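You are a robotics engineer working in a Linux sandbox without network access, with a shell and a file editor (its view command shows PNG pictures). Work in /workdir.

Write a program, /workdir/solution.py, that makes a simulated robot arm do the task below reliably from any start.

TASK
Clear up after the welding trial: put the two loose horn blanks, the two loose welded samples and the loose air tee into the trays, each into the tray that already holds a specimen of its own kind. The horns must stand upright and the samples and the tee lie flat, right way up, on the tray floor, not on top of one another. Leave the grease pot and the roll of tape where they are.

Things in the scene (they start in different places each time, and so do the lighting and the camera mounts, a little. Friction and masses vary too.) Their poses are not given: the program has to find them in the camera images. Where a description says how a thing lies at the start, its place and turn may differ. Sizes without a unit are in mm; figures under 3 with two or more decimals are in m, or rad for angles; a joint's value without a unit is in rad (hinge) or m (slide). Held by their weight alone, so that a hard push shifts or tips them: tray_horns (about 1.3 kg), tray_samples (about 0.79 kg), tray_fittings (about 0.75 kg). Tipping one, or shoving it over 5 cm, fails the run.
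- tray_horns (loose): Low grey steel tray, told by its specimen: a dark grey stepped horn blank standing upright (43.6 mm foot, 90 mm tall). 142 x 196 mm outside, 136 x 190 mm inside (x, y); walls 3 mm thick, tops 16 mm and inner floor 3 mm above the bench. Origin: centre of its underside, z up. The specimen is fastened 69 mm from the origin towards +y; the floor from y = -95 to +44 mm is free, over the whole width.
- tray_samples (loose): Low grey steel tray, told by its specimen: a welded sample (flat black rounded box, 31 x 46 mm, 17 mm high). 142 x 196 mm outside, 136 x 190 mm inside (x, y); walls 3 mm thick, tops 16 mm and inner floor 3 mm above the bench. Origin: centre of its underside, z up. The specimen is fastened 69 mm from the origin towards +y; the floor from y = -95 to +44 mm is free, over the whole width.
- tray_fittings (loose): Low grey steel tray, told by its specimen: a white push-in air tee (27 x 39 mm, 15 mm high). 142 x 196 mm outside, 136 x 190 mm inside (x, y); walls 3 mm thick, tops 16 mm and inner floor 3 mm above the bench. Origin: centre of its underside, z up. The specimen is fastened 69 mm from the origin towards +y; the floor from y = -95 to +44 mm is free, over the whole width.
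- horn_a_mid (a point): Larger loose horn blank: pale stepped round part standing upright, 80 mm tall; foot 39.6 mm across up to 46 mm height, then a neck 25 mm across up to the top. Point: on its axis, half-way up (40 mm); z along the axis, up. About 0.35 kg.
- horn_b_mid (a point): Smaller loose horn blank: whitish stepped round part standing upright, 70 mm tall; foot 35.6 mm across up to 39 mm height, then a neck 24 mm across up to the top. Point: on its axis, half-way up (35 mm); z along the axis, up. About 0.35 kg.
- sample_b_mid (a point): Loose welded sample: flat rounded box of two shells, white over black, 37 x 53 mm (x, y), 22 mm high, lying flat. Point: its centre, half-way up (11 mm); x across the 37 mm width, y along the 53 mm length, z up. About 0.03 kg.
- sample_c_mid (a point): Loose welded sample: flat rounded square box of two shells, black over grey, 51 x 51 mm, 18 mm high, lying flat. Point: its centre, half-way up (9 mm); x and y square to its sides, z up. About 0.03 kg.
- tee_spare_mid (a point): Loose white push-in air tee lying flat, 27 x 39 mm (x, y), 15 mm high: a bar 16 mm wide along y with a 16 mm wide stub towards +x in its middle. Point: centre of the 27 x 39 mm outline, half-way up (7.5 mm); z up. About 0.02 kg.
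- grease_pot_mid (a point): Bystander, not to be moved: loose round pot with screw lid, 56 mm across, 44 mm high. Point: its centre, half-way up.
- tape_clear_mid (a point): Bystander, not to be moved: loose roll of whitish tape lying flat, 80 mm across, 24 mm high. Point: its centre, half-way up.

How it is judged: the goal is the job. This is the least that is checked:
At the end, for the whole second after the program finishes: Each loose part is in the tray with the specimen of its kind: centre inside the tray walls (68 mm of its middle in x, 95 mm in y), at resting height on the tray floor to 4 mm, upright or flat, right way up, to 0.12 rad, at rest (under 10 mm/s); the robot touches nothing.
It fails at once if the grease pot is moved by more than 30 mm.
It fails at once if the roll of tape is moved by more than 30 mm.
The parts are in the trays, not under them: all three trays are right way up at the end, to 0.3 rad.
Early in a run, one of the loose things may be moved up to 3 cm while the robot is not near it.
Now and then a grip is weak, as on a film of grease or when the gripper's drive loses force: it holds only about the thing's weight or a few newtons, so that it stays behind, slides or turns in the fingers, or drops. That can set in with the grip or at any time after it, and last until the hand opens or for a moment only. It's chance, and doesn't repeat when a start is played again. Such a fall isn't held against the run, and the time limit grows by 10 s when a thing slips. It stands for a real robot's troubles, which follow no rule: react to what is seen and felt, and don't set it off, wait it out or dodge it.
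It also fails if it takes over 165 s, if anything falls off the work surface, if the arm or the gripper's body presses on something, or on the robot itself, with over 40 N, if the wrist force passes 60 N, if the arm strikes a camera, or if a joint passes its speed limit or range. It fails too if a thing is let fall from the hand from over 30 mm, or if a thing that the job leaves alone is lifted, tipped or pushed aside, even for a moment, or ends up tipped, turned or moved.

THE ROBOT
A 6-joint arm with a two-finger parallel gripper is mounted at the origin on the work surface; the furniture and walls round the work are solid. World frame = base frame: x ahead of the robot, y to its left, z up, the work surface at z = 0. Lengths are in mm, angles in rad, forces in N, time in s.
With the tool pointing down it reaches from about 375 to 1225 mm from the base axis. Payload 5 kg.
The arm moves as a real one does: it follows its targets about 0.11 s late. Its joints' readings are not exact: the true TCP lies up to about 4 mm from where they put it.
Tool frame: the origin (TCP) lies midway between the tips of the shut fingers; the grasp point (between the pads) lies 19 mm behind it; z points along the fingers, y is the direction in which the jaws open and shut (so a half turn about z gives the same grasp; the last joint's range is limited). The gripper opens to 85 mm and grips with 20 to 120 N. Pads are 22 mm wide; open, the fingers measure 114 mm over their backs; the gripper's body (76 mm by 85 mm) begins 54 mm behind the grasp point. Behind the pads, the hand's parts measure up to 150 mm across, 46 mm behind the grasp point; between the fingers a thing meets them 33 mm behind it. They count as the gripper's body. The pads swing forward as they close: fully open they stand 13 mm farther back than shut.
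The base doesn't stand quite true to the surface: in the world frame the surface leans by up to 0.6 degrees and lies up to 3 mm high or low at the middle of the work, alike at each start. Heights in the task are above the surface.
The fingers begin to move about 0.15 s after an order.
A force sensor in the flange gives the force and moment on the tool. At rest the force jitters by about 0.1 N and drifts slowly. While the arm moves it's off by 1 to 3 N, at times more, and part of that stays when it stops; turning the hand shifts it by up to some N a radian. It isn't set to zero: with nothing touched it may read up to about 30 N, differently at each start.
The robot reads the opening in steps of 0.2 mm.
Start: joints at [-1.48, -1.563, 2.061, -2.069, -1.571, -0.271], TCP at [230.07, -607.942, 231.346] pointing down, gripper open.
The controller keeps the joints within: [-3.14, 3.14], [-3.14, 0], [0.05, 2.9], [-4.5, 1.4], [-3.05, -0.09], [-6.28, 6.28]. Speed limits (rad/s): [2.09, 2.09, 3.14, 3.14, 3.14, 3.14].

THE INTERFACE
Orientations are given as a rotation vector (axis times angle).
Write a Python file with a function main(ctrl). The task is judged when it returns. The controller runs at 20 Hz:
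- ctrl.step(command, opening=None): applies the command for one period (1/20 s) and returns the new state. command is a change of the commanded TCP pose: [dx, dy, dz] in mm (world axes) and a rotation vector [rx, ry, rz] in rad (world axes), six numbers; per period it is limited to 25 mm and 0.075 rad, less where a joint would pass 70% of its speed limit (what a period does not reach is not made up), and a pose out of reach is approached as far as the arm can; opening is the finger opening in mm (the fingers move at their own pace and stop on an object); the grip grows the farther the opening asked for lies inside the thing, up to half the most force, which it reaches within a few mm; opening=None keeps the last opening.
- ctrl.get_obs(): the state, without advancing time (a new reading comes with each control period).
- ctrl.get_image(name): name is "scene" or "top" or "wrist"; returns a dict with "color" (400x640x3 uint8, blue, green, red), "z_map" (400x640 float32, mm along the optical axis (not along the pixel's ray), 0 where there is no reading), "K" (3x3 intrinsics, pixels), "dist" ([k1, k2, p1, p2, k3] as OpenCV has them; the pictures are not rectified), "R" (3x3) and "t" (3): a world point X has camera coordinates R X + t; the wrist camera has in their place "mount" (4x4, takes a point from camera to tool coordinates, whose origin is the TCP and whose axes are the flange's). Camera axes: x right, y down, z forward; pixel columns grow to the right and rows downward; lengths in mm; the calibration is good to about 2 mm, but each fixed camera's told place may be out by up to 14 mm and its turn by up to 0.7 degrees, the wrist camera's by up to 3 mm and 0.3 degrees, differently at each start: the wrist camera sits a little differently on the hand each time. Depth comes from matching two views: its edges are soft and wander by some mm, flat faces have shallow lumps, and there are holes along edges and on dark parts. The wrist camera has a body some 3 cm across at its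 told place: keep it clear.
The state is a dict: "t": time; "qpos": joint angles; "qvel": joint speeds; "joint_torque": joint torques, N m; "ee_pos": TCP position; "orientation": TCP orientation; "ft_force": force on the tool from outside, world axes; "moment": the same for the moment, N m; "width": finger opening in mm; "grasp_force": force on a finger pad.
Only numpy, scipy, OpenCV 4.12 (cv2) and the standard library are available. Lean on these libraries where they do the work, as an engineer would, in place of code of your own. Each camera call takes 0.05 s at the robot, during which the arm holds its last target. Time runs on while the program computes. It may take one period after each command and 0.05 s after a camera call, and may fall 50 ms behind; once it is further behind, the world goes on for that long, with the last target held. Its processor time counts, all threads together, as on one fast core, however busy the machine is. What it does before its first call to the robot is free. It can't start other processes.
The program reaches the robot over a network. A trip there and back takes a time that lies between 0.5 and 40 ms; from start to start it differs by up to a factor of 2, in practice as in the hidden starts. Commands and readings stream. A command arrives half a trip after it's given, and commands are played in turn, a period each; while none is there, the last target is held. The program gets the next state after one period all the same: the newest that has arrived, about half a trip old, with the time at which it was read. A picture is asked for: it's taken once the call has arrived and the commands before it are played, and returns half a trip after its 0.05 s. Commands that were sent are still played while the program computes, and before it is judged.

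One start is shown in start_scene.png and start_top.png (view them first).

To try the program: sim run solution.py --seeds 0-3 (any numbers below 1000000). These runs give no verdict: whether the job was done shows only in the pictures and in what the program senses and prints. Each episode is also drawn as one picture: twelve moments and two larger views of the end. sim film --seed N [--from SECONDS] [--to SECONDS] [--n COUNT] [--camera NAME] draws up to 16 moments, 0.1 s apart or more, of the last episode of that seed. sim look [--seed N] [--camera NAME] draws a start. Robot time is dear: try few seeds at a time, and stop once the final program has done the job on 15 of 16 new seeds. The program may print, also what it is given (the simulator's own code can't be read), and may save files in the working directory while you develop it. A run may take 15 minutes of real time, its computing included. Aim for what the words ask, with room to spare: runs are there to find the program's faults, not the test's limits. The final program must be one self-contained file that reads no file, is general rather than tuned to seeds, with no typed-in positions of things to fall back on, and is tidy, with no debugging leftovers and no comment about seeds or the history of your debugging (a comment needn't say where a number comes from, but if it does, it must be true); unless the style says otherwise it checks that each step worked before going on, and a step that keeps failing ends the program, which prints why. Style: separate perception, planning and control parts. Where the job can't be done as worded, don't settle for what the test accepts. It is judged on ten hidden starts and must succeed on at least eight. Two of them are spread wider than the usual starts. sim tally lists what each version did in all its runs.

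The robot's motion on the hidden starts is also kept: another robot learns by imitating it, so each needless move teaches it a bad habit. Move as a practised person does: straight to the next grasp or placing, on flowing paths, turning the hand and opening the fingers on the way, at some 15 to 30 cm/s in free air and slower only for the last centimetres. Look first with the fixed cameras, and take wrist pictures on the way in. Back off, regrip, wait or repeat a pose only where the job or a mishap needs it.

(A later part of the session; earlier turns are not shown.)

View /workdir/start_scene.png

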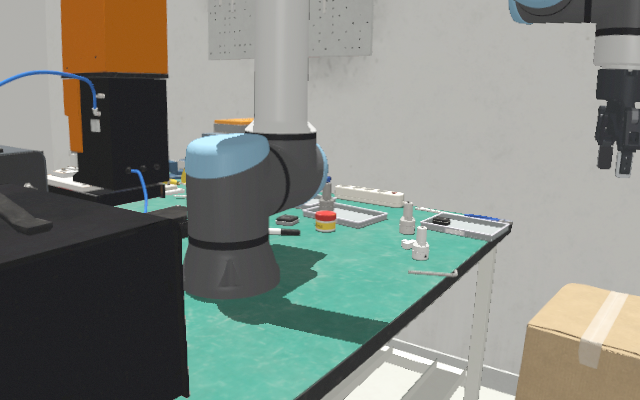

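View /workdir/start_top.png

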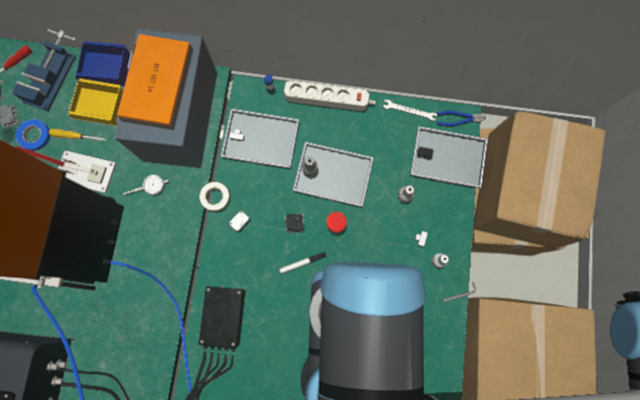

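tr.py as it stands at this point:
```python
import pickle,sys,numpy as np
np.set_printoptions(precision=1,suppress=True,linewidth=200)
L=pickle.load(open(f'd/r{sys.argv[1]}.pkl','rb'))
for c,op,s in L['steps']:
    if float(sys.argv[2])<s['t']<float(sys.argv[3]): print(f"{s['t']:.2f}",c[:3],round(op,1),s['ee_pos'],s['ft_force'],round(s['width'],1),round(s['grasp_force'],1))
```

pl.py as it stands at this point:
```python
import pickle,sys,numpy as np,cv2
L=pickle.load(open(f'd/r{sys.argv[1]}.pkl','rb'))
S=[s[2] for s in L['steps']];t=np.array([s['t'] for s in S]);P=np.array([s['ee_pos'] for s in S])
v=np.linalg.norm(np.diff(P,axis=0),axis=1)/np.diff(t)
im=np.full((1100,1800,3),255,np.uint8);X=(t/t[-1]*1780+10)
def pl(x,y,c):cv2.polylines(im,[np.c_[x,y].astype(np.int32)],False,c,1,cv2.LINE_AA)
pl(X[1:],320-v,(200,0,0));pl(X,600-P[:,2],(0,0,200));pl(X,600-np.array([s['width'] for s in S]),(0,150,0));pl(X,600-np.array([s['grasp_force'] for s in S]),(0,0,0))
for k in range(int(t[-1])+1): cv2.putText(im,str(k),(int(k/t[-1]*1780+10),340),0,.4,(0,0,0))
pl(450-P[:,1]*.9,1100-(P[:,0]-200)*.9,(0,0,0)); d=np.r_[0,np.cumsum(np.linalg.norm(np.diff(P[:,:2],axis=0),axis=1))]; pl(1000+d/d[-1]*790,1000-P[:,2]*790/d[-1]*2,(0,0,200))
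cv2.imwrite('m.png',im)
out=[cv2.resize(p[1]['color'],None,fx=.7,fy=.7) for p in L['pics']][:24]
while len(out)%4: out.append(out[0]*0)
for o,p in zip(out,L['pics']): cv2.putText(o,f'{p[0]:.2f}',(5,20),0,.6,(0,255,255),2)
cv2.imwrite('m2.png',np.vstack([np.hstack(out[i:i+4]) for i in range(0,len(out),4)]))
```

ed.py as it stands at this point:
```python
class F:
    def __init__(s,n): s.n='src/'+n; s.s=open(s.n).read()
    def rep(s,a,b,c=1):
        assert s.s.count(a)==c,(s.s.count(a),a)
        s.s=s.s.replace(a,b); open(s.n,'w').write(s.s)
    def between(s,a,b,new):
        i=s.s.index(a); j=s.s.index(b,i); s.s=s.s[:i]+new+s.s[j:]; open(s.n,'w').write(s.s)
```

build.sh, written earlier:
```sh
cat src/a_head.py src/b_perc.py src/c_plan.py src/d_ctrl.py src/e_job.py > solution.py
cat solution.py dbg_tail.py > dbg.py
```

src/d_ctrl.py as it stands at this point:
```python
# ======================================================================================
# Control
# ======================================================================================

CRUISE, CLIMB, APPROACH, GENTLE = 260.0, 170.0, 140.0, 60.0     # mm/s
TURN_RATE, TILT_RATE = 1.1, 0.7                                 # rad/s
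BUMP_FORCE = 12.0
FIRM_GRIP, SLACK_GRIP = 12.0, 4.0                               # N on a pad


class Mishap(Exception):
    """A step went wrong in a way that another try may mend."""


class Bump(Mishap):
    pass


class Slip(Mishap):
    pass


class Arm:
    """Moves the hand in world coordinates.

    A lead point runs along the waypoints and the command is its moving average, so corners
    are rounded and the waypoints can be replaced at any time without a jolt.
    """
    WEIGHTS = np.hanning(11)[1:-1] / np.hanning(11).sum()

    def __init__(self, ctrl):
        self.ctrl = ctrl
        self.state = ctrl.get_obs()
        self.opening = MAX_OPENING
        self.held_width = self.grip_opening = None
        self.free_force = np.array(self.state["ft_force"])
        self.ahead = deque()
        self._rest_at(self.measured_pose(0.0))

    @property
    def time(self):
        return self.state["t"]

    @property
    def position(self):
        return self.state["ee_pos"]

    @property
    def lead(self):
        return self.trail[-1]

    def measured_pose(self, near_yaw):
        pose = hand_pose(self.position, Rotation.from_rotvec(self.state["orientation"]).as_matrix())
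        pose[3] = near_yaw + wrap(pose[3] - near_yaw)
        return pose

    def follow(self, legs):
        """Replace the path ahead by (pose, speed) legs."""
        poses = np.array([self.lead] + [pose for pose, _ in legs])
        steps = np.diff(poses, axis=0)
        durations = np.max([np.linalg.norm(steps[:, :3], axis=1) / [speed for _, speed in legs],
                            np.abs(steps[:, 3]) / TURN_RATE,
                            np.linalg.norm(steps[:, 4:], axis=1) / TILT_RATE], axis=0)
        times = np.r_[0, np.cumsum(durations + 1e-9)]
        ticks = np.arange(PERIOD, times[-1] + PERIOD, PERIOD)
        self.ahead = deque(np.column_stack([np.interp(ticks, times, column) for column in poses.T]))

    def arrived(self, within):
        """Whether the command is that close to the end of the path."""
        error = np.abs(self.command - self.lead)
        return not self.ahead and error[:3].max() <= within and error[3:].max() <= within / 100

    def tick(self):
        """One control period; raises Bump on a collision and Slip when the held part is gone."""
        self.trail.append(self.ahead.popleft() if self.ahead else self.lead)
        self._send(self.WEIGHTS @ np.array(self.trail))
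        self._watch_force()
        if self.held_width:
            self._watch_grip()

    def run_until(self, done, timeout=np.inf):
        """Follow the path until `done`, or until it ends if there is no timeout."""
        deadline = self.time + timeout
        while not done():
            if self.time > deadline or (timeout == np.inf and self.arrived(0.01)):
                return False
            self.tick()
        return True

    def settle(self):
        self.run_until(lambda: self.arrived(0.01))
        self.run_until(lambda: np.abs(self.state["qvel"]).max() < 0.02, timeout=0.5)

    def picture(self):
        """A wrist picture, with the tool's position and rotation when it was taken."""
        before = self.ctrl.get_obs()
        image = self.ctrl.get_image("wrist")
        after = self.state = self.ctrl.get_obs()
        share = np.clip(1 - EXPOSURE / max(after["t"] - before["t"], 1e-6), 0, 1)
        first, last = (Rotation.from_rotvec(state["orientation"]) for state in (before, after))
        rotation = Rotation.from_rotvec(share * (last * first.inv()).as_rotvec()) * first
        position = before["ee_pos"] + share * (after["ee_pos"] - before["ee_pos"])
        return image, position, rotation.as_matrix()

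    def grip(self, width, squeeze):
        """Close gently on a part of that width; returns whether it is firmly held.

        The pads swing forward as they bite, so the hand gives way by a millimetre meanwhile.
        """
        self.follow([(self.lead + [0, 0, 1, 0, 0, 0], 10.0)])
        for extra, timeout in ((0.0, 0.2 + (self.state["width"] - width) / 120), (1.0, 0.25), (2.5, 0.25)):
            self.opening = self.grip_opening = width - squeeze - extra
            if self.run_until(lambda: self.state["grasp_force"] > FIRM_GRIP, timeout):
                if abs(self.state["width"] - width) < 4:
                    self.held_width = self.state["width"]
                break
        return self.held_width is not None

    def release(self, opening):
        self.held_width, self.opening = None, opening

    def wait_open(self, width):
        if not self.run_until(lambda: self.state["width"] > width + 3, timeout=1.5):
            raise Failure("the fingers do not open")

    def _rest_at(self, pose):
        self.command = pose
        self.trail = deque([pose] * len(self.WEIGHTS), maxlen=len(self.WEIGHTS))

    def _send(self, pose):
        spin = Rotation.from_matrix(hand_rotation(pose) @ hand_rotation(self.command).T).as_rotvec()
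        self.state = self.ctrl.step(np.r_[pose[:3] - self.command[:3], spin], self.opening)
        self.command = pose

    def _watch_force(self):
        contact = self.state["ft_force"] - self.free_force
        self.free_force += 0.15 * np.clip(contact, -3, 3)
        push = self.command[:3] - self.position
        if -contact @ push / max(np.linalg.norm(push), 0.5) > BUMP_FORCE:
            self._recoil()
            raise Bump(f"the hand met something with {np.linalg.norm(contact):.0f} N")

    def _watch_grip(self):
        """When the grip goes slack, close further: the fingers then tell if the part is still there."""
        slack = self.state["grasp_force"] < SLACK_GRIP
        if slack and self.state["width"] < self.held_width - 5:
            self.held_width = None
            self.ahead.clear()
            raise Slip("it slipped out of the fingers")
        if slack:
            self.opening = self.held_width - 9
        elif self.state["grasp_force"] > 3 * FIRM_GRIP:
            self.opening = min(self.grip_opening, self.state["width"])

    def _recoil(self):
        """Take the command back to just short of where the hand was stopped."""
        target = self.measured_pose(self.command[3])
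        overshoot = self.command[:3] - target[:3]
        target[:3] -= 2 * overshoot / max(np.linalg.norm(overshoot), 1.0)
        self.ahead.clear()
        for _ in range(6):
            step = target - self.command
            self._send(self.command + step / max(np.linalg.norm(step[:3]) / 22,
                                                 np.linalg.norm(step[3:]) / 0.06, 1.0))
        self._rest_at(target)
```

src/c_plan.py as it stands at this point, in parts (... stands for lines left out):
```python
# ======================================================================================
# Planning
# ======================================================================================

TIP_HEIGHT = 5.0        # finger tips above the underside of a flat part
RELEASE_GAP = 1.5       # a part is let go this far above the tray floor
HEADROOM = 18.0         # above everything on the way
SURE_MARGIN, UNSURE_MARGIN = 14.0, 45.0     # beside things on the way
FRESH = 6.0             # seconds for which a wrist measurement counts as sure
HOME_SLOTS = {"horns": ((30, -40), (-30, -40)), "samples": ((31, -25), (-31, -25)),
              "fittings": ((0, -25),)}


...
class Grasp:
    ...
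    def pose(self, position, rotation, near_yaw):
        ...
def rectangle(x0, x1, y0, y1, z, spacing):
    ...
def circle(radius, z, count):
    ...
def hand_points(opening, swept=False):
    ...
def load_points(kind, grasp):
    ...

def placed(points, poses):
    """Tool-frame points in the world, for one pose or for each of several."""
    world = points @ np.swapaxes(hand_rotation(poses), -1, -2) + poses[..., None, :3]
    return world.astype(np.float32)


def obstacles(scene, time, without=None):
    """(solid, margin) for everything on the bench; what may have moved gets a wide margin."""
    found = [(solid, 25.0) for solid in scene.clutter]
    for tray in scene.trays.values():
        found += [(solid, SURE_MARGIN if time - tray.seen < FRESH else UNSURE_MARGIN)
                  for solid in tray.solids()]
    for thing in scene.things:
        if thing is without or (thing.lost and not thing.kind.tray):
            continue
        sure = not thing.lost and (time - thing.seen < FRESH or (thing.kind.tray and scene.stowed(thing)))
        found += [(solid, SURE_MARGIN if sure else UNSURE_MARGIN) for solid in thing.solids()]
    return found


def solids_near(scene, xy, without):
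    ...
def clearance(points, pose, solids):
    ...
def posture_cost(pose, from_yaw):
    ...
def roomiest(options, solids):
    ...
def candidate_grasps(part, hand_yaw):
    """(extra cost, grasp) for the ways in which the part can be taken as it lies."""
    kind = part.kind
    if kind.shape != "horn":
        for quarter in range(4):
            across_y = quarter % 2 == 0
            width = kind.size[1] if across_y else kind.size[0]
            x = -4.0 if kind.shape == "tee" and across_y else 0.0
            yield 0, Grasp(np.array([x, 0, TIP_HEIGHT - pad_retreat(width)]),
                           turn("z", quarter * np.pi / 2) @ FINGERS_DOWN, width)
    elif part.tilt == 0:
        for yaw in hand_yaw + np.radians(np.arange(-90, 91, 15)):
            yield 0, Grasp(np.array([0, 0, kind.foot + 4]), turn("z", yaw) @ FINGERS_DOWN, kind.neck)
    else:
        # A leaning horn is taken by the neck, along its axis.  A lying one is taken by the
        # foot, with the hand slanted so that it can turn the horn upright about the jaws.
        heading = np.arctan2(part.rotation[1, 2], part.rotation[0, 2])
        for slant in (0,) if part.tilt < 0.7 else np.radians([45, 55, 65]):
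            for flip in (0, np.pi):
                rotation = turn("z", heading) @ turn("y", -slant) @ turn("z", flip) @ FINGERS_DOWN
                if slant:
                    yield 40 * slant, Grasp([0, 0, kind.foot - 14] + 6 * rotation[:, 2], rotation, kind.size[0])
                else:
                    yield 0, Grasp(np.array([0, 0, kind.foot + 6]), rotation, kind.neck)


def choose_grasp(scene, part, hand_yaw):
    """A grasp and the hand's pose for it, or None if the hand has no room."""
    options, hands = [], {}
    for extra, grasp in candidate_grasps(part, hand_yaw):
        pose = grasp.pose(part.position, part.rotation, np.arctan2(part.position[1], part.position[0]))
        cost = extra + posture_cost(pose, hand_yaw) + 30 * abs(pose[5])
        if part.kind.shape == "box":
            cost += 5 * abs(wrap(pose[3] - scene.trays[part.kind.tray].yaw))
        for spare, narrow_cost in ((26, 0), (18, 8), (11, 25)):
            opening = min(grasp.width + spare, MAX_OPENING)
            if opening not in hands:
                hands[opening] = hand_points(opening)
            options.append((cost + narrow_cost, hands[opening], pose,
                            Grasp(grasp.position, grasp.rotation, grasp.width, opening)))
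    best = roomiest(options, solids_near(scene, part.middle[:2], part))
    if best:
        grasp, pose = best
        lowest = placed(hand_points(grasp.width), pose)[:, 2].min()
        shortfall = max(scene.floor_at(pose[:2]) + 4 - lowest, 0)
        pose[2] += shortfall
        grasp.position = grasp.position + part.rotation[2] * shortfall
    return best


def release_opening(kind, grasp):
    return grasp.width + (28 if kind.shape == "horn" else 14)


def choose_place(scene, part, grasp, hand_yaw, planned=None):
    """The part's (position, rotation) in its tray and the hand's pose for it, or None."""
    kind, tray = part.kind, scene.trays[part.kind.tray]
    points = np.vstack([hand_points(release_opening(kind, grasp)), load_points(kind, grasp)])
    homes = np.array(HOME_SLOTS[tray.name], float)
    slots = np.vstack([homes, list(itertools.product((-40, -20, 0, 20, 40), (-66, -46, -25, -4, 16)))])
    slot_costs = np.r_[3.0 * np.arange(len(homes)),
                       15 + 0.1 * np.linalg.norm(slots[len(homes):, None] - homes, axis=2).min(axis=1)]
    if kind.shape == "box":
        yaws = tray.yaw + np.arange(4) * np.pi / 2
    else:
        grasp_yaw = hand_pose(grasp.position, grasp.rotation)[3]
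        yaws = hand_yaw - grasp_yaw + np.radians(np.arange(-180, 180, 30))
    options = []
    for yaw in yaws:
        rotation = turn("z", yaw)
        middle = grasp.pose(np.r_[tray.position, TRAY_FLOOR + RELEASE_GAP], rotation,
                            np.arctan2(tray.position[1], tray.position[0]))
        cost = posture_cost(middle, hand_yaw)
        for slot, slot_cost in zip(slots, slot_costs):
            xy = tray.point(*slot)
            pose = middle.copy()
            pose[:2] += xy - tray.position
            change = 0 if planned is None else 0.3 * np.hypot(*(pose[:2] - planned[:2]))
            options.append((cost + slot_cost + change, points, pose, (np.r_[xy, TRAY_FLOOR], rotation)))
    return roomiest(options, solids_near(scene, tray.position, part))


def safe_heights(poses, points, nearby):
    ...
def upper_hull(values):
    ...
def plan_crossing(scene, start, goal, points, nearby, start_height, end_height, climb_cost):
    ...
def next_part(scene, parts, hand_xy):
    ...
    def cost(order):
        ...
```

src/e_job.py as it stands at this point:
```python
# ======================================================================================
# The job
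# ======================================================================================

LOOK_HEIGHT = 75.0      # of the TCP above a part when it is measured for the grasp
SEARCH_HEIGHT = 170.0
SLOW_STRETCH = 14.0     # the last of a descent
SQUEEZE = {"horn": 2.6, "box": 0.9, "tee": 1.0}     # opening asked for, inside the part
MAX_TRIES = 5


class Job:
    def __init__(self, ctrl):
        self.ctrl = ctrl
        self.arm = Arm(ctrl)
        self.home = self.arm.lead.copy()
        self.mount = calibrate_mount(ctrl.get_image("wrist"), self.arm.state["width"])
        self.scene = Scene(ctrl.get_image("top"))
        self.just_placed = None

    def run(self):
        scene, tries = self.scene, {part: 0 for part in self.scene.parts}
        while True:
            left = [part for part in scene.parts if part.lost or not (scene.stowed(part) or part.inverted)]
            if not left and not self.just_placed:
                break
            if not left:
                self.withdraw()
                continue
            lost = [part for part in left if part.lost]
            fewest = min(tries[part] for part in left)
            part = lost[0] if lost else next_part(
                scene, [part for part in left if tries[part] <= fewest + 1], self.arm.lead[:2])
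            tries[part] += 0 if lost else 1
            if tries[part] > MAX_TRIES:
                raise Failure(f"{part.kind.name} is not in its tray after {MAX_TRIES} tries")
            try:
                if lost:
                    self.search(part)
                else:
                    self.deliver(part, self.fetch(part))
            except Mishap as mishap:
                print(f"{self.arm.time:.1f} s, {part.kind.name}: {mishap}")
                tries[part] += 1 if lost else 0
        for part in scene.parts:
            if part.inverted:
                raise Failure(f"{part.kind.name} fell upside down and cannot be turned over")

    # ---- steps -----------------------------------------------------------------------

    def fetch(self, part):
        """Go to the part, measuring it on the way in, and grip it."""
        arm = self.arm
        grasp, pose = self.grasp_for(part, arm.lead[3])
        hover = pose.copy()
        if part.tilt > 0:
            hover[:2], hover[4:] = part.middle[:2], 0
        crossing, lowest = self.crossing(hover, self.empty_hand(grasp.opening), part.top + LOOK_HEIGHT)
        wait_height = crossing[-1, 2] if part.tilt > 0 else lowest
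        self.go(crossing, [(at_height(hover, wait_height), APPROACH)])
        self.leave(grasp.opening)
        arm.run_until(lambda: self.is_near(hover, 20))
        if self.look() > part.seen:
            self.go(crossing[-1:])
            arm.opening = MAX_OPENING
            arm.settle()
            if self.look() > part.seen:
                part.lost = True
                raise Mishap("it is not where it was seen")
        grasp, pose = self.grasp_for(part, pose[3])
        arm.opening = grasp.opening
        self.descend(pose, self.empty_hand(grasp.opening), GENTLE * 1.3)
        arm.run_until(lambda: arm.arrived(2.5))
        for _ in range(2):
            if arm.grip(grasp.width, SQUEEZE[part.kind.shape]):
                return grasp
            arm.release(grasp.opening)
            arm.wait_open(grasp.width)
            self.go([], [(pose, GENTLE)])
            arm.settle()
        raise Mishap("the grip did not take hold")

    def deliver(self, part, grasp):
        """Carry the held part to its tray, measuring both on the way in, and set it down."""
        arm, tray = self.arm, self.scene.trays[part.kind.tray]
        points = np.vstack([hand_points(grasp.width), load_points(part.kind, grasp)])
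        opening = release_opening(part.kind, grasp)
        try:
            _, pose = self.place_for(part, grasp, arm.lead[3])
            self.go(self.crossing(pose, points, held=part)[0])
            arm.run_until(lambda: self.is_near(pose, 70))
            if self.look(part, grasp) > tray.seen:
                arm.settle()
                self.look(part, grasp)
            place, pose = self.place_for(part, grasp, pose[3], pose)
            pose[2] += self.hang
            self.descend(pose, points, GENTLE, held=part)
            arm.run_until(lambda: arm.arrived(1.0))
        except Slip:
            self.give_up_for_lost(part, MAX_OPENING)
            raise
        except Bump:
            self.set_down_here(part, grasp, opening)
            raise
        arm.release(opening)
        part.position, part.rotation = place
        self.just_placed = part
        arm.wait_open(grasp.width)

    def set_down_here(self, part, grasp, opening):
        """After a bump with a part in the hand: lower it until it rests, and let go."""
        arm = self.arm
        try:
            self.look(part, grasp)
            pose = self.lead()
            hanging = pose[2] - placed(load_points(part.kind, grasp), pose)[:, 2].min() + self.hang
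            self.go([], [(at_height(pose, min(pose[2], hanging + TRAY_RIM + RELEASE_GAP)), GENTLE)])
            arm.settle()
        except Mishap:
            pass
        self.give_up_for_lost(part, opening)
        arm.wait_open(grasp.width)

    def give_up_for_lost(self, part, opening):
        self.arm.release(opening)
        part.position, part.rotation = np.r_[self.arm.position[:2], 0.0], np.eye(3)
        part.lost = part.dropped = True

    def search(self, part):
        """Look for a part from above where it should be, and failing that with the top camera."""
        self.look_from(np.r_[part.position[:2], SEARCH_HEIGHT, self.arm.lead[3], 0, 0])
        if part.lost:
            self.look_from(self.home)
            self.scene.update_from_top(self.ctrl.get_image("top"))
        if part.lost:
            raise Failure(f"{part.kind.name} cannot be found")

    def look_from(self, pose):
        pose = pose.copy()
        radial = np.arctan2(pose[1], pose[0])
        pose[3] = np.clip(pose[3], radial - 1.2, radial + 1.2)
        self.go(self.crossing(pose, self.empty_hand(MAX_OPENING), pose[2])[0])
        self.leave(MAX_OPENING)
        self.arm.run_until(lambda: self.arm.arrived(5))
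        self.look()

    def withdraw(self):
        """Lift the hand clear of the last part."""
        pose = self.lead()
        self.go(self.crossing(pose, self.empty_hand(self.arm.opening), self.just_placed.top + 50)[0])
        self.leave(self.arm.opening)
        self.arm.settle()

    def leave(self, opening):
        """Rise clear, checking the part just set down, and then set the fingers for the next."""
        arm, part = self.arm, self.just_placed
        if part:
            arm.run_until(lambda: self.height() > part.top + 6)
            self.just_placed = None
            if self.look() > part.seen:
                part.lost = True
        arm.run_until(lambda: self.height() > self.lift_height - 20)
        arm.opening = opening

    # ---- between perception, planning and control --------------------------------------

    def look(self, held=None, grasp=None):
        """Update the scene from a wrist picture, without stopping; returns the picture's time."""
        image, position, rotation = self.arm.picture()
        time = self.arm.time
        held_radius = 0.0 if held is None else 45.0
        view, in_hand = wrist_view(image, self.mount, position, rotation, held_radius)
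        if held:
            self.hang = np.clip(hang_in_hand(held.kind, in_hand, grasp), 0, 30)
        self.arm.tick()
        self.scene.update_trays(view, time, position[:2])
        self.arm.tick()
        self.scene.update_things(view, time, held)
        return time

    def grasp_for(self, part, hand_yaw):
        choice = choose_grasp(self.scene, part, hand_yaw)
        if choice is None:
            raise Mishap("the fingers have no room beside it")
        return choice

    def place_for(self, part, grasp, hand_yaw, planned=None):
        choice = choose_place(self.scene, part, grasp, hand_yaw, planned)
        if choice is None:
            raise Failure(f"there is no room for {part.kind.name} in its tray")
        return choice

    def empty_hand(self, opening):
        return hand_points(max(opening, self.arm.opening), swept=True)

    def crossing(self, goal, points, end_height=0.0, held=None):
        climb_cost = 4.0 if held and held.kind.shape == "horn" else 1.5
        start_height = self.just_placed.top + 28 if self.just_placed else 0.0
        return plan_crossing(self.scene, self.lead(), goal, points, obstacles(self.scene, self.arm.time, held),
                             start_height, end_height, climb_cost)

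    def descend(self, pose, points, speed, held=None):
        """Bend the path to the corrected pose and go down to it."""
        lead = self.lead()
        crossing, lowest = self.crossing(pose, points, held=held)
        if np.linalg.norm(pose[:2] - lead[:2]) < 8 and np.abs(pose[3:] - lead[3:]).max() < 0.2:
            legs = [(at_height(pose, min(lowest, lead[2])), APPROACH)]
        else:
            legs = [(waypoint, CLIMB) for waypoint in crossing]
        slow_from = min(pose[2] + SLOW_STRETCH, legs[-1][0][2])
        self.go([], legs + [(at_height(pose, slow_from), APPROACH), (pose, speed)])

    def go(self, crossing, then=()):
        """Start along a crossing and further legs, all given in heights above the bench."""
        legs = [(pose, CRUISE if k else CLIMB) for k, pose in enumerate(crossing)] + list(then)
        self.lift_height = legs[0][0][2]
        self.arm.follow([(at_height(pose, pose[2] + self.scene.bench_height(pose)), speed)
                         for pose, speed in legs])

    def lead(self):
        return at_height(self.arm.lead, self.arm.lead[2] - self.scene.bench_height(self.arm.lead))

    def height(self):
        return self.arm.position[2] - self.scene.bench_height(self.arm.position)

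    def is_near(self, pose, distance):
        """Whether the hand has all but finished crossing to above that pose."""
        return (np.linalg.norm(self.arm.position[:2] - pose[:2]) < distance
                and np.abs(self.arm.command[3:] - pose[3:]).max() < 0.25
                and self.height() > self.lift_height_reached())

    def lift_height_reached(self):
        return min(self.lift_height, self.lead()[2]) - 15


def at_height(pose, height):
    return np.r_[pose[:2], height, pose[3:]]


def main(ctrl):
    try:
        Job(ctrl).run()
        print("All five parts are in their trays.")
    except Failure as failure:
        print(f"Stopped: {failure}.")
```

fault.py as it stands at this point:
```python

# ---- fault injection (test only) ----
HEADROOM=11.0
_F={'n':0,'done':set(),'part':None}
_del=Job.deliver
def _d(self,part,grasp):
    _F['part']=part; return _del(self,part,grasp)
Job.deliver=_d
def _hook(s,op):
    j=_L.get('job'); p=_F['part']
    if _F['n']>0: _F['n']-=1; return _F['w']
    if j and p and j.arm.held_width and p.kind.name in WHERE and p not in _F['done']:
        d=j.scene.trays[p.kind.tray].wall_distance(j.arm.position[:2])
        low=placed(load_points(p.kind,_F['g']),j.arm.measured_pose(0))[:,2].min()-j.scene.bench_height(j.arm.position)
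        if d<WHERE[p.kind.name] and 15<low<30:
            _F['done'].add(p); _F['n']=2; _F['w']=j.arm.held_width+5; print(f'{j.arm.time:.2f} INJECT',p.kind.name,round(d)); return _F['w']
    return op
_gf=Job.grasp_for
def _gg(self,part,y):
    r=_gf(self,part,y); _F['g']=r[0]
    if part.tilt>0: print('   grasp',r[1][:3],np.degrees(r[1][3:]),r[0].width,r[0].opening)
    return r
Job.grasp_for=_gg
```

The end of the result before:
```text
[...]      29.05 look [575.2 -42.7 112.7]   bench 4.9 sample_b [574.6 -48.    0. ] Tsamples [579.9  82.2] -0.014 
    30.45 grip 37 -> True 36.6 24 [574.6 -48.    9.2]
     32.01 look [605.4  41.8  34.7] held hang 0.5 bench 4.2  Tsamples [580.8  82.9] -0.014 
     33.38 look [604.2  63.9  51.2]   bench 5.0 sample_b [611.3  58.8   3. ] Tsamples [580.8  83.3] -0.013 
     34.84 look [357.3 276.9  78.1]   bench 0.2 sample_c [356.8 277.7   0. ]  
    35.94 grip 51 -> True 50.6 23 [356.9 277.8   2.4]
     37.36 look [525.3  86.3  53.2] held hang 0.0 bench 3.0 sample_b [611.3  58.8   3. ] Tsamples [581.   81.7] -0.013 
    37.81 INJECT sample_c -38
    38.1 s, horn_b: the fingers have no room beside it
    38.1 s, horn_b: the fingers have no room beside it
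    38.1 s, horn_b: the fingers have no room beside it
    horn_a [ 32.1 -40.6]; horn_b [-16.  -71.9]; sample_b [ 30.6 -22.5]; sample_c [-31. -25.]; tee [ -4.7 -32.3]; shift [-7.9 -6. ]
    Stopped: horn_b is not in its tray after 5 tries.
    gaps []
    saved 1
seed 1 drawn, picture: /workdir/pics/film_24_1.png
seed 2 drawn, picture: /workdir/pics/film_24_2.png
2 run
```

```bash
cd /workdir; python3 tr.py 0 4.8 6.3; echo; python3 tr.py 0 9.6 11; echo; python3 tr.py 0 20.6 21.3; echo;  python3 tr.py 1 25.3 26.7; echo; python3 tr.py 1 3.85 4.5; python3 pl.py 1
```

View /workdir/m2.png

```text
4.84 [10.4  7.9  0. ] 20.4 [ 521.4 -149.1   76.5] [  2.3 -11.6  -8.8] 20.9 27.0
4.89 [10.4  7.9  0. ] 20.4 [ 531.8 -141.2   76.6] [  1.8 -12.1  -9.5] 20.9 27.0
4.94 [10.4  7.9  0. ] 26.1 [ 542.1 -133.4   76.6] [  2.1 -12.3  -8.5] 20.9 27.0
4.99 [10.4  7.9 -0. ] 26.1 [ 552.5 -125.5   76.6] [  1.3 -12.3  -8.1] 20.9 27.0
5.04 [10.4  7.9 -0. ] 26.1 [ 562.9 -117.7   76.6] [  0.9 -11.4  -8.8] 20.9 27.0
5.09 [10.4  7.9 -0.1] 20.4 [ 573.3 -109.9   76.6] [  1.4 -11.5  -4.5] 25.3 0.0
5.14 [10.4  7.9 -0.2] 12.1 [ 583.8 -102.1   76.7] [  2.4 -12.1  -4.6] 26.0 0.0
5.19 [10.4  7.9 -0.2] 12.1 [594.1 -94.2  76.6] [  0.6 -11.8  -3.7] 26.2 0.4
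5.24 [10.2  7.7 -0.3] 12.1 [604.4 -86.4  76.4] [  2.3 -10.7  -9. ] 22.0 29.9
5.29 [ 9.6  7.2 -0.3] 12.1 [614.7 -78.5  76.1] [  1.  -12.7  -9.1] 20.0 53.2
5.40 [ 8.3  6.3 -0.3] 20.0 [632.5 -64.9  75.7] [  2.3 -12.3  -8.7] 20.0 53.0
5.45 [ 6.5  4.9 -0.2] 20.0 [637.6 -60.8  75.3] [  1.  -12.6  -9.4] 20.0 53.3
5.50 [ 4.5  3.4 -0.2] 20.0 [643.6 -56.1  75.1] [  1.8 -12.3  -9. ] 20.0 53.3
5.55 [ 2.5  2.  -0.3] 20.0 [649.5 -51.8  75. ] [  3.4 -11.4  -8.5] 20.0 53.2
5.60 [ 1.   1.  -0.6] 20.0 [654.1 -48.3  74.8] [  2.2 -10.1  -9.4] 20.2 50.2
5.65 [ 0.1  0.4 -1. ] 20.2 [657.1 -45.9  74.4] [  3.  -11.   -9.6] 20.2 50.2
5.70 [-0.2  0.3 -1.4] 20.2 [658.7 -44.4  73.8] [  2.2 -11.7  -8.8] 20.2 50.2
5.75 [-0.2  0.2 -1.5] 20.2 [659.3 -43.6  72.8] [  2.3 -11.2  -8.5] 20.2 50.2
5.80 [-0.2  0.2 -1.4] 20.2 [659.4 -43.1  71.6] [  2.2 -12.1  -8.7] 20.4 46.8
5.85 [-0.1  0.1 -1.1] 20.4 [659.3 -42.8  70.2] [  1.7 -12.   -8.9] 20.4 46.9
5.90 [-0.   0.  -0.6] 52 [659.1 -42.6  68.8] [  1.4 -11.3  -9. ] 20.4 46.9
5.95 [ 0.   0.  -0.3] 52 [659.  -42.5  67.8] [  1.3 -11.3  -9.2] 20.4 46.9
6.00 [ 0.   0.  -0.1] 52 [658.9 -42.4  67. ] [  0.8 -12.1  -8.7] 20.6 43.8
6.05 [0. 0. 0.] 52 [659.  -42.4  66.7] [  1.8 -11.7  -4.8] 25.3 0.0
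6.10 [0. 0. 0.] 52 [659.1 -42.5  66.7] [  0.7 -13.1  -5. ] 32.6 0.7
6.15 [0.  0.  0.2] 52 [659.2 -42.5  66.6] [  1.3 -11.8  -5.3] 40.2 0.2
6.20 [0.  0.  0.7] 52 [659.1 -42.5  66.7] [  1.  -11.5  -5.4] 47.5 0.3
6.25 [0.  0.  1.9] 52 [659.1 -42.5  66.9] [  0.9 -11.4  -5.7] 51.7 0.3

9.62 [11.9  4.8  0.1] 22.4 [497.6 -95.5  81. ] [  1.6 -13.6  -8. ] 22.9 22.5
9.68 [11.4  5.9  0.1] 27.9 [509.8 -92.1  81.1] [  2.6 -12.6  -9.6] 22.9 22.5
9.72 [10.8  6.9  0. ] 27.9 [521.7 -87.7  81.1] [  2.6 -13.6  -9.2] 22.9 22.5
9.78 [10.1  7.8  0. ] 27.9 [533.1 -82.1  81.1] [  1.4 -13.2  -8.2] 22.9 22.5
9.82 [9.1 8.1 0. ] 22.4 [544.1 -75.5  81.2] [  3.2 -12.1  -4.5] 27.1 0.0
9.94 [7.8 7.8 0. ] 13.9 [562.7 -61.6  81.4] [  2.4 -12.6  -6. ] 27.3 0.3
9.99 [6.1 6.7 0. ] 13.9 [567.2 -57.2  81.3] [ -0.7 -14.4  -4.1] 22.9 14.9
10.04 [ 4.3  5.  -0.1] 13.9 [572.8 -51.5  81.2] [  3.1 -12.3  -8.1] 22.6 16.0
10.09 [ 2.6  3.3 -0.3] 13.9 [578.1 -45.7  81.2] [  3.3 -11.   -9.1] 21.1 58.2
10.14 [ 1.3  1.7 -0.7] 21.1 [582.5 -40.8  81.1] [  3.8 -11.6  -8.1] 21.1 58.2
10.19 [ 0.5  0.7 -1.3] 21.1 [585.5 -37.2  80.7] [  3.2 -10.1  -8. ] 21.1 58.2
10.24 [ 0.1  0.3 -1.9] 21.1 [587.3 -34.9  79.9] [  2.3 -11.3  -8.2] 21.1 58.2
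10.29 [ 0.   0.1 -2.4] 21.1 [588.2 -33.6  78.7] [  2.9 -11.8  -8.3] 21.1 58.2
10.34 [ 0.   0.1 -2.5] 21.1 [588.6 -33.   77. ] [  2.6 -12.1  -8.2] 21.3 50.1
10.39 [ 0.   0.1 -2.3] 21.3 [588.8 -32.7  74.8] [  2.1 -11.8  -8.4] 21.3 50.0
10.44 [ 0.   0.  -1.8] 21.3 [588.8 -32.5  72.5] [  2.2 -11.6  -7.8] 21.3 50.0
10.49 [ 0.   0.  -1.2] 21.3 [588.8 -32.4  70.3] [  2.5 -11.5  -8.7] 21.3 50.0
10.54 [ 0.   0.  -0.6] 53 [589.2 -32.6  69. ] [ -6.8 -11.8  29. ] 21.5 49.3
10.59 [ 0.3 -0.3  4.8] 53 [590.3 -33.1  68.9] [ -7.1 -11.2  36.2] 21.5 50.0
10.64 [0. 0. 0.] 53 [590.3 -33.1  69.4] [  1.5 -11.5  -1.9] 21.5 44.9
10.69 [0. 0. 0.] 53 [589.5 -32.8  70. ] [  1.4 -11.9  -5.7] 26.2 0.3
10.74 [0. 0. 0.] 53 [589.4 -32.7  70.6] [  2.3 -11.8  -5.1] 33.5 0.0
10.79 [0. 0. 0.] 53 [589.4 -32.7  70.9] [  2.2 -11.8  -5. ] 41.1 0.0
10.84 [0. 0. 0.] 53 [589.4 -32.7  71. ] [  2.3 -11.8  -5.2] 48.4 0.0
10.89 [-0.   0.   0.2] 53 [589.4 -32.7  71. ] [  2.4 -11.6  -5.3] 52.8 0.0
10.94 [0.  0.  0.7] 53 [589.3 -32.7  71.1] [  2.4 -11.7  -5.3] 53.1 0.0
10.99 [0.  0.  1.9] 53 [589.3 -32.7  71.3] [  2.6 -11.8  -5.7] 53.1 0.0

20.61 [ 5.  -9.4 -1.4] 26.0 [ 614.9 -222.5   41.7] [  3.1 -11.6  -5.8] 26.4 24.9
20.66 [ 4.  -7.6 -1.1] 26.0 [ 617.8 -228.2   40.6] [ 2.3 -9.3 -5.9] 26.4 24.9
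20.71 [ 2.8 -5.4 -0.9] 26.0 [ 621.4 -235.    39.6] [ 3.4 -9.4 -5.1] 26.4 24.9
20.76 [ 1.7 -3.3 -1. ] 31.9 [ 625.  -241.8   38.6] [  3.4 -11.   -5.9] 26.4 24.9
20.81 [ 0.7 -1.6 -1.3] 31.9 [ 628.  -247.4   37.7] [  3.4 -11.   -5.6] 26.4 24.9
20.86 [ 0.2 -0.6 -1.9] 31.9 [ 629.9 -251.2   36.6] [  3.5 -10.8  -5.8] 26.4 24.9
20.91 [-0.1 -0.2 -2.6] 26.0 [ 631.  -253.5   35.2] [  2.8 -10.4  -5.1] 30.9 0.0
20.96 [-0.1 -0.1 -3.1] 17.9 [ 631.5 -254.7   33.3] [ 3.4 -9.8 -4.9] 31.7 0.0
21.01 [-0.1 -0.1 -3.2] 17.9 [ 631.6 -255.2   30.9] [ 3.7 -9.1 -4.6] 32.0 0.0
21.06 [-0.  -0.1 -3. ] 17.9 [ 631.6 -255.5   28.1] [  3.1 -10.5  -4.7] 27.3 0.0
21.11 [-0.  -0.  -2.4] 17.9 [ 631.5 -255.6   25.1] [ 3.3 -9.7 -5.3] 21.3 0.0
21.16 [ 0.   0.  -1.6] 85.0 [ 632.4 -256.7   23.7] [-15.2  -0.1  70.9] 18.0 38.5

25.34 [ 7.5 10.6  0.1] 52.1 [510.1 -97.3  33.1] [ -1.7  -5.1 -19.7] 52.6 27.9
25.39 [ 7.5 10.6  0.1] 57.6 [517.6 -86.7  33.1] [ -1.   -3.2 -18.8] 52.6 27.9
25.44 [ 7.5 10.6  0.1] 57.6 [525.1 -76.   33.2] [ -1.1  -3.9 -19. ] 52.6 27.9
25.49 [ 7.5 10.6  0.1] 57.6 [532.6 -65.4  33.3] [ -2.1  -4.2 -16.9] 52.6 27.9
25.54 [ 7.5 10.6  0.1] 52.1 [540.1 -54.8  33.4] [ -1.9  -3.7 -17.6] 56.8 0.0
25.59 [ 7.5 10.6  0.1] 43.6 [547.6 -44.2  33.5] [ -1.5  -3.  -17.1] 57.5 0.0
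25.64 [ 7.4 10.5  0.1] 43.6 [555.1 -33.6  33.6] [ -0.6  -3.4 -16.1] 57.7 0.2
25.69 [ 7.  10.   0.1] 43.6 [563.4 -23.8  34.4] [-4.  -9.6 24.3] 53.9 38.9
25.81 [6.2 8.8 0.1] 52.1 [579.5  -5.8  36.8] [ -4.  -12.6  29.6] 45.3 52.5
25.86 [ -6.1 -16.7   3.4] 52.1 [582.8  -0.9  36.8] [-1.7 -8.3 25.8] 45.1 51.7
25.91 [0. 0. 0.] 52.1 [583.7  -0.9  37.4] [ 2.7 -4.8 -2.7] 44.2 18.3
25.96 [0. 0. 0.] 52.1 [581.2  -4.   37.2] [ -1.4  -4.2 -17.5] 48.8 0.0
26.01 [0. 0. 0.] 52.1 [579.6  -6.   37.1] [ -0.7  -3.3 -17.6] 51.9 0.0
26.06 [0. 0. 0.] 52.1 [579.1  -7.   37.1] [ -0.6  -2.9 -17.9] 52.2 0.0
26.11 [0. 0. 0.] 52.1 [578.9  -7.4  37.2] [ -0.3  -3.5 -17.9] 52.2 0.0
26.23 [-0.  0. -0.] 52.1 [578.8  -7.6  37.2] [ -0.4  -3.3 -17.7] 52.2 0.0
26.27 [0. 0. 0.] 43.6 [578.8  -7.6  37.2] [ -0.4  -3.4 -17.8] 52.2 0.0
26.32 [0. 0. 0.] 43.6 [578.8  -7.6  37.2] [ -0.5  -3.2 -17.8] 52.2 0.0
26.38 [0. 0. 0.] 67 [578.8  -7.6  37.2] [ -0.4  -3.4 -17.7] 52.2 0.0
26.43 [0. 0. 0.] 67 [578.8  -7.6  37.2] [ -0.4  -3.4 -18.1] 47.5 0.0
26.48 [0. 0. 0.] 67 [578.8  -7.6  37.2] [ -0.2  -3.5 -17.9] 43.7 0.0
26.52 [0. 0. 0.] 67 [578.8  -7.6  37.2] [ -0.3  -3.4 -17.8] 48.4 0.0
26.57 [0. 0. 0.] 67 [578.8  -7.6  37.2] [ -0.2  -3.4 -17.8] 55.7 0.0
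26.62 [0. 0. 0.] 67 [578.8  -7.6  37.2] [ -0.3  -3.4 -17.8] 62.8 0.0
26.68 [-0.  -0.   0.2] 85.0 [578.8  -7.6  37.2] [ -0.3  -3.5 -17.9] 66.8 0.0

3.89 [ 5.8 -0.1  4.4] 22.4 [ 488.9 -280.    71.1] [ -2.   -4.3 -21.9] 22.9 25.3
3.94 [ 8.3 -0.2  2.8] 27.9 [ 492.3 -280.2   76.1] [ -1.5  -3.9 -21.4] 22.9 25.3
3.99 [10.5 -0.3  1.3] 27.9 [ 497.8 -280.4   80.3] [ -1.9  -3.9 -21. ] 22.9 25.3
4.04 [12.1 -0.3  0.2] 27.9 [ 505.6 -280.7   83.4] [ -0.7  -5.2 -21.4] 22.9 25.4
4.09 [12.8 -0.3 -0.3] 22.4 [ 515.4 -281.1   85.3] [ -0.9  -5.4 -17.4] 27.1 0.0
4.14 [13.  -0.3 -0.4] 13.9 [ 526.8 -281.6   86.2] [ -2.2  -4.8 -17.3] 27.8 0.0
4.19 [13.  -0.3 -0.4] 13.9 [ 539.1 -282.    86.4] [ -1.6  -3.8 -17. ] 28.0 0.0
4.24 [13.  -0.3 -0.4] 13.9 [ 551.7 -282.3   86.2] [ -0.9  -5.  -17.8] 23.5 0.0
4.29 [13.  -0.3 -0.4] 13.9 [ 564.6 -282.6   85.8] [ -0.6  -4.  -18.2] 17.8 0.0
4.34 [12.7 -0.3 -0.2] 85.0 [ 577.5 -282.9   85.4] [ -0.3  -4.3 -17.5] 14.0 0.0
4.39 [11.8 -0.3  0.4] 85.0 [ 590.4 -283.2   85. ] [ -1.7  -4.9 -18.1] 13.8 0.0
4.44 [ 9.7 -0.2  1.6] 85.0 [ 602.9 -283.5   84.9] [  0.2  -4.6 -18.1] 13.8 0.0
4.49 [ 6.5 -0.2  3.2] 85.0 [ 614.4 -283.8   85.3] [ -0.7  -3.3 -17.9] 18.6 0.0
```

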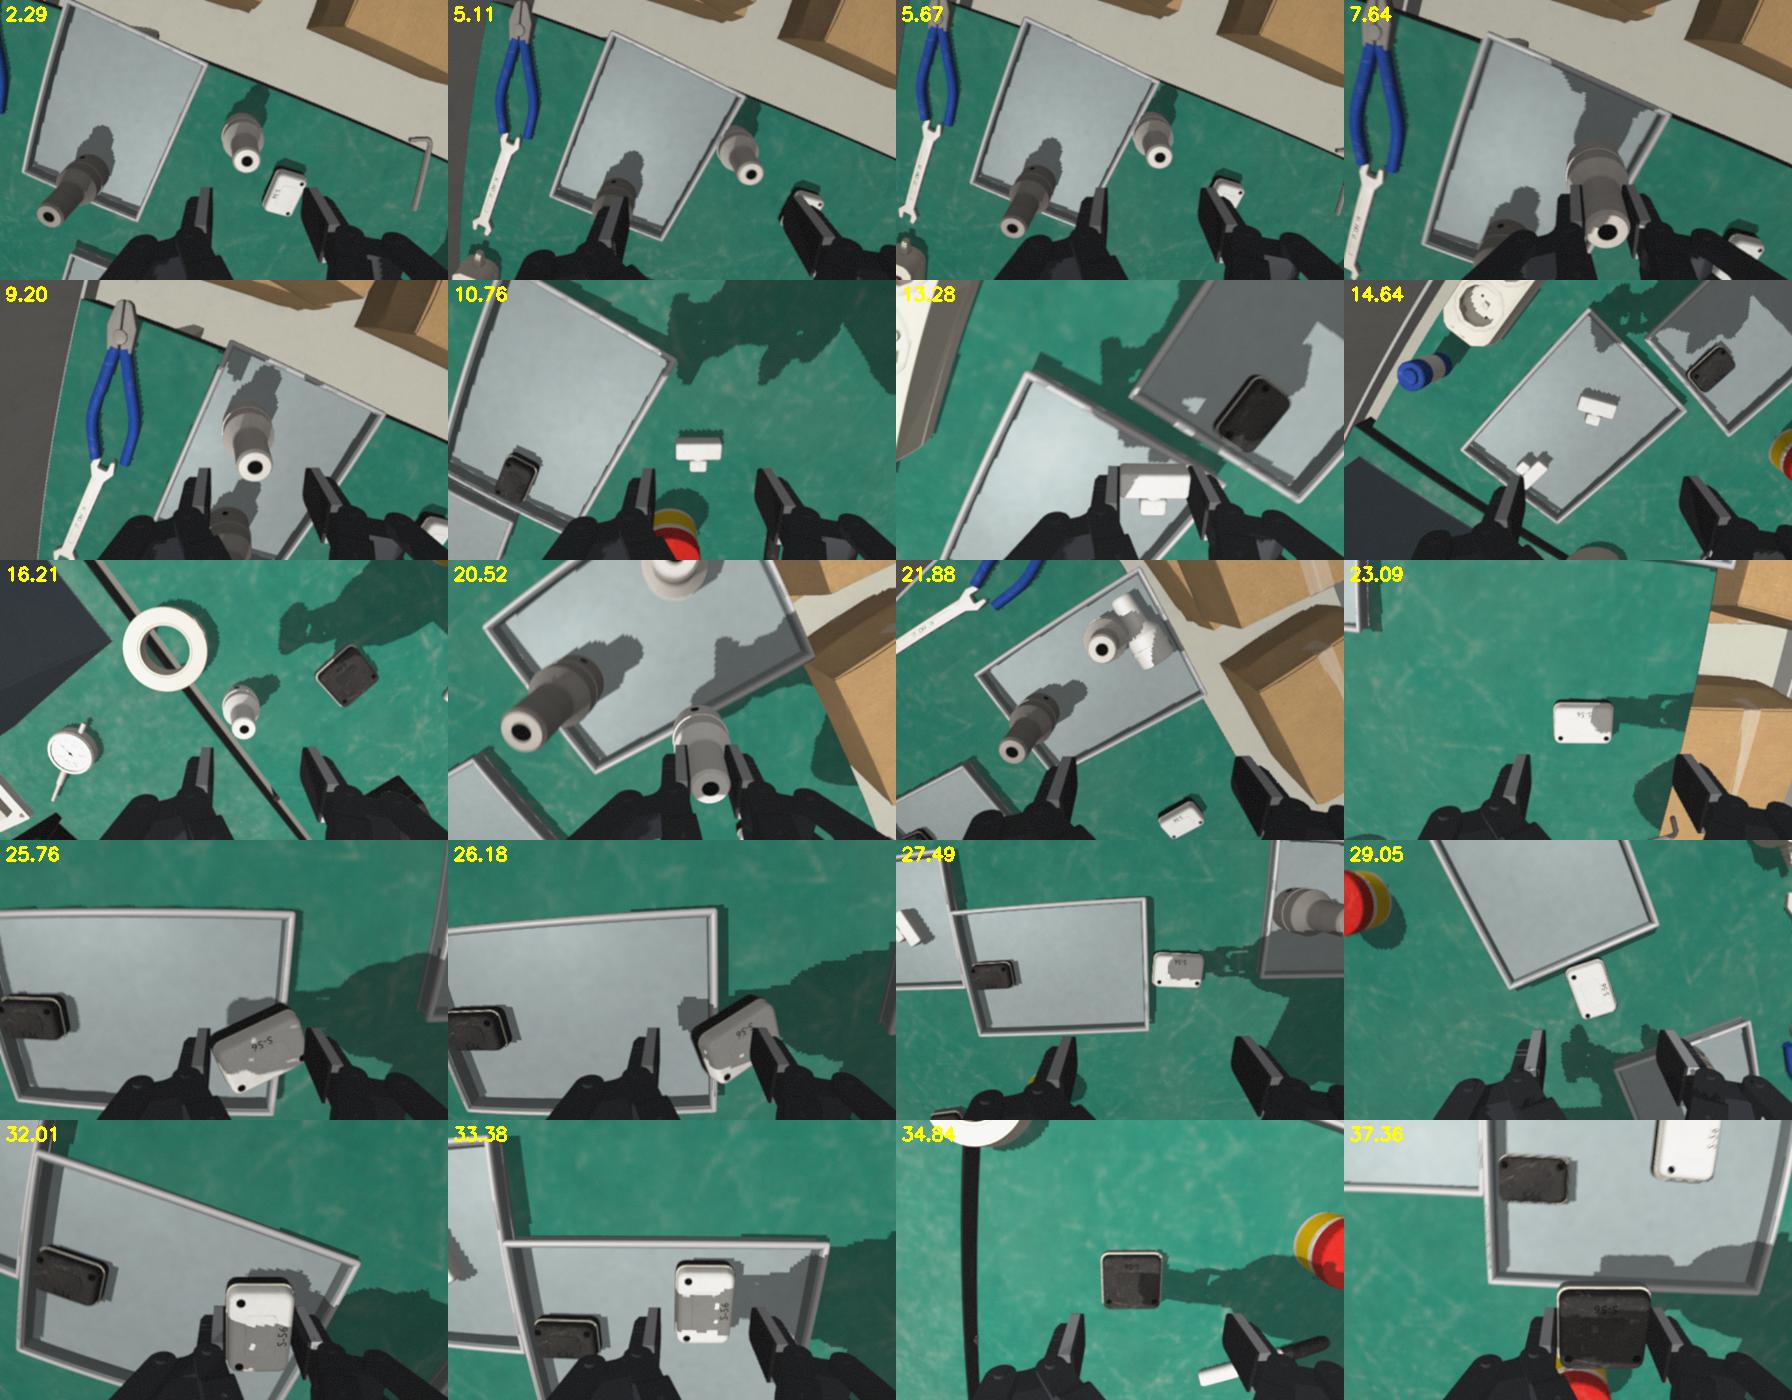

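```bash
cd /workdir; python3 - <<'E'
from ed import F
f=F('d_ctrl.py')
f.rep('''class Slip(Mishap):
    pass
''','''class Slack(Mishap):
    pass


class Slip(Mishap):
    pass
''')
f.rep('''        self.held_width = self.grip_opening = None
''','''        self.holding = self.firm = False
''')
f.rep('''raises Bump on a collision and Slip when the held part is gone."""''','''stops and raises a Mishap on a collision or when the grip fails."""''')
f.rep('''        if self.held_width:
            self._watch''','''        if self.holding:
            self._watch''')
f.between("            self.opening = self.grip_opening","    def wait_open",'''            self.opening = width - squeeze - extra
            if self.run_until(lambda: self.state["grasp_force"] > FIRM_GRIP, timeout):
                self.holding = self.firm = abs(self.state["width"] - width) < 4
                break
        return self.holding

    def release(self, opening):
        self.holding, self.opening = False, opening

''')
f.between("    def _watch_grip","    def _recoil",'''    def _watch_grip(self):
        """Without force on the pads, their opening tells whether the part is still between them."""
        if self.state["grasp_force"] > SLACK_GRIP:
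            return
        if self.state["width"] < self.opening + 0.45:
            self.holding = False
            self._brake()
            raise Slip("it slipped out of the fingers")
        if self.firm:
            self.firm = False
            self._brake()
            raise Slack("the grip went slack")

    def _brake(self):
        self.ahead.clear()
        for share in (0.7, 0.4, 0.15):
            self._send(self.command + share * self.stride)
        self._rest_at(self.command)

''')
f.rep('''        self._send(self.WEIGHTS @ np.array(self.trail))
''','''        command = self.WEIGHTS @ np.array(self.trail)
        self.stride = command - self.command
        self._send(command)
''')
f.rep('''        self.command = pose
        self.trail =''','''        self.command, self.stride = pose, np.zeros(6)
        self.trail =''')
f.rep("FIRM_GRIP, SLACK_GRIP = 12.0, 4.0","FIRM_GRIP, SLACK_GRIP = 12.0, 5.0")

f=F('c_plan.py')
f.rep("HEADROOM = 18.0 ","HEADROOM = 22.0 ")
f.between("        # A leaning horn","def choose_grasp",'''        # A leaning horn is taken by the neck, along its axis.  A lying one is taken by the foot,
        # with the hand slanted so that it can turn the horn upright about the jaws; the pads'
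        # lowest corner reaches `bite` past the axis, or only just past it beside a tray wall.
        heading = turn("z", np.arctan2(part.rotation[1, 2], part.rotation[0, 2]))
        for flip in (turn("z", 0) @ FINGERS_DOWN, turn("z", np.pi) @ FINGERS_DOWN):
            if part.tilt < 0.7:
                yield 0, Grasp(np.array([0, 0, kind.foot + 6]), heading @ flip, kind.neck)
                continue
            for slant, bite in itertools.product(np.radians([45, 55, 65]), (12, 7, 3.5)):
                lean = heading @ turn("y", -slant)
                corner = heading @ [bite, 0, 0.72 * kind.foot + bite / 3]
                position = corner - lean @ [PAD_HALF_WIDTH, 0, pad_retreat(kind.size[0])]
                yield 40 * slant + 4 * (12 - bite), Grasp(position, lean @ flip, kind.size[0])


''')
f.rep('''def choose_grasp(scene, part, hand_yaw):
    """A grasp and the hand's pose for it, or None if the hand has no room."""''','''def choose_grasp(scene, part, hand_yaw, ignored=None):
    """A grasp and the hand's pose for it, or None if the hand has no room."""''')
f.rep("solids_near(scene, part.middle[:2], part))","solids_near(scene, part.middle[:2], (part, ignored)))")
f.rep("solids_near(scene, tray.position, part))","solids_near(scene, tray.position, (part,)))")
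f.rep("def obstacles(scene, time, without=None):","def obstacles(scene, time, without):")
f.rep("if thing is without or","if thing in without or")
f.rep('''def release_opening''','''def in_the_way(scene, part, hand_yaw):
    """Another part that must be moved before this one can be grasped, if there is one."""
    if choose_grasp(scene, part, hand_yaw) is None:
        for other in scene.parts:
            if (other is not part and choose_grasp(scene, part, hand_yaw, other)
                    and choose_grasp(scene, other, hand_yaw)):
                return other
    return None


def release_opening''')
f.rep('''    if kind.shape == "box":
        yaws =''','''    for other in scene.parts:
        if other is not part and not scene.stowed(other) and tray.wall_distance(other.middle) < 20:
            gaps = np.array([np.linalg.norm(tray.point(*slot) - other.middle[:2]) for slot in slots])
            slot_costs += np.maximum(110 - gaps, 0)
    if kind.shape == "box":
        yaws =''')

f=F('e_job.py')
f.between("    def deliver","    def search",'''    def deliver(self, part, grasp):
        """Take the held part to its tray and let it go there."""
        arm = self.arm
        self.hang = 0.0
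        try:
            place = self.carry_with_care(part, grasp)
        except Slip:
            arm.release(grasp.opening)
            part.position, part.rotation = np.r_[arm.position[:2], 0.0], np.eye(3)
            part.lost = part.dropped = True
            raise
        arm.release(release_opening(part.kind, grasp))
        part.position, part.rotation = place
        self.just_placed = part
        arm.wait_open(grasp.width)

    def carry_with_care(self, part, grasp):
        """Carry; after a bump or a slackening of the grip, see how the part hangs and go on."""
        for attempt in range(MAX_TRIES):
            try:
                if attempt:
                    self.arm.settle()
                    self.look(part, grasp)
                return self.carry(part, grasp)
            except (Bump, Slack) as mishap:
                self.report(part, mishap)
        raise Failure(f"{part.kind.name} cannot be carried to its tray")

    def carry(self, part, grasp):
        """Carry the part down to its place, measuring it and the tray on the way in."""
        arm, tray = self.arm, self.scene.trays[part.kind.tray]
        _, pose = self.place_for(part, grasp, arm.lead[3])
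        self.go(self.crossing(pose, self.loaded_hand(part, grasp), held=part)[0])
        arm.run_until(lambda: self.is_near(pose, 70))
        if self.look(part, grasp) > tray.seen:
            arm.settle()
            self.look(part, grasp)
        place, pose = self.place_for(part, grasp, pose[3], pose)
        pose[2] += self.hang
        self.descend(pose, self.loaded_hand(part, grasp), GENTLE if self.hang < 3 else GENTLE / 3, part)
        try:
            arm.run_until(lambda: arm.arrived(1.0))
        except (Bump, Slack):
            if np.linalg.norm(arm.position[:2] - pose[:2]) > 4 or self.height() > pose[2] + 12:
                raise
        return place

''')
f.rep('''                print(f"{self.arm.time:.1f} s, {part.kind.name}: {mishap}")
''','''                self.report(part, mishap)
''')
f.rep('''    def grasp_for(''','''    def report(self, part, mishap):
        print(f"{self.arm.time:.1f} s, {part.kind.name}: {mishap}")

    def grasp_for(''')
f.rep('''    def crossing(self''','''    def loaded_hand(self, part, grasp):
        return np.vstack([hand_points(grasp.width), load_points(part.kind, grasp) + [0, 0, self.hang]])

    def crossing(self''')
f.rep('''        start_height = self.just_placed.top + 28 if self.just_placed else 0.0
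        return plan_crossing(self.scene, self.lead(), goal, points, obstacles(self.scene, self.arm.time, held),
''','''        start, start_height = self.lead(), 0.0
        if self.just_placed:
            start_height = self.just_placed.top + 28
        elif held and clearance(points, start, solids_near(self.scene, start[:2], (held,))) < 6:
            start_height = start[2] + TRAY_RIM + HEADROOM + 12
        return plan_crossing(self.scene, start, goal, points, obstacles(self.scene, self.arm.time, (held,)),
''')
f.rep('''                else:
                    self.deliver(part, self.fetch(part))
''','''                else:
                    part = in_the_way(scene, part, self.arm.lead[3]) or part
                    self.deliver(part, self.fetch(part))
''')
f.rep('''        self.just_placed = None

    def run''','''        self.just_placed = None
        self.hang = 0.0             # how far the held part has slid down in the fingers
        self.lift_height = 0.0      # where the present path stops rising straight up

    def run''')
E
sed -i 's/j.arm.held_width and/j.arm.holding and/; s/j.arm.held_width+5/j.arm.state["width"]+4/; s/HEADROOM=11.0/HEADROOM=12.0/' fault.py
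sh build.sh; cat dbg.py > flt.py; cat >> flt.py <<'E'
RELEASE_GAP=-4.0
VERB=False
E
rm d/r*; sim run flt.py --seeds 3; python3 - <<'E'
import pickle,numpy as np
L=pickle.load(open('/workdir/d/r0.pkl','rb'));S=[s[2] for s in L['steps']];f=np.array([s['ft_force'][2] for s in S]);f-=np.median(f)
print([(round(s['t'],2),round(x),round(s['grasp_force'])) for s,x in zip(S,f) if x>9])
E
```

```text
seed 3: ran (31.07 s, 0.17 s of it while the program computed)
  peaks (forces smoothed over 0.04 s; joint_speed as a share of its limit): {'wrist_N': 46.36, 'joint_speed': 0.26}
  printed:
    6.6 s, horn_b: the hand met something with 41 N
    horn_a [-31.  -40.2]; horn_b [ 31.6 -41.2]; sample_b [-29.7 -24. ]; sample_c [ 32.2 -24.3]; tee [ -0.5 -25.9]; shift [0.4 8.1]
    All five parts are in their trays.
    gaps []
    saved 0
seed 3 drawn, picture: /workdir/pics/film_25_3.png
1 run
[(6.3, 36, 24), (6.35, 43, 25), (11.33, 40, 28), (11.38, 47, 29), (16.52, 36, 23), (16.57, 47, 24), (22.77, 35, 28), (22.82, 46, 29), (28.3, 48, 32), (28.35, 56, 33)]
```

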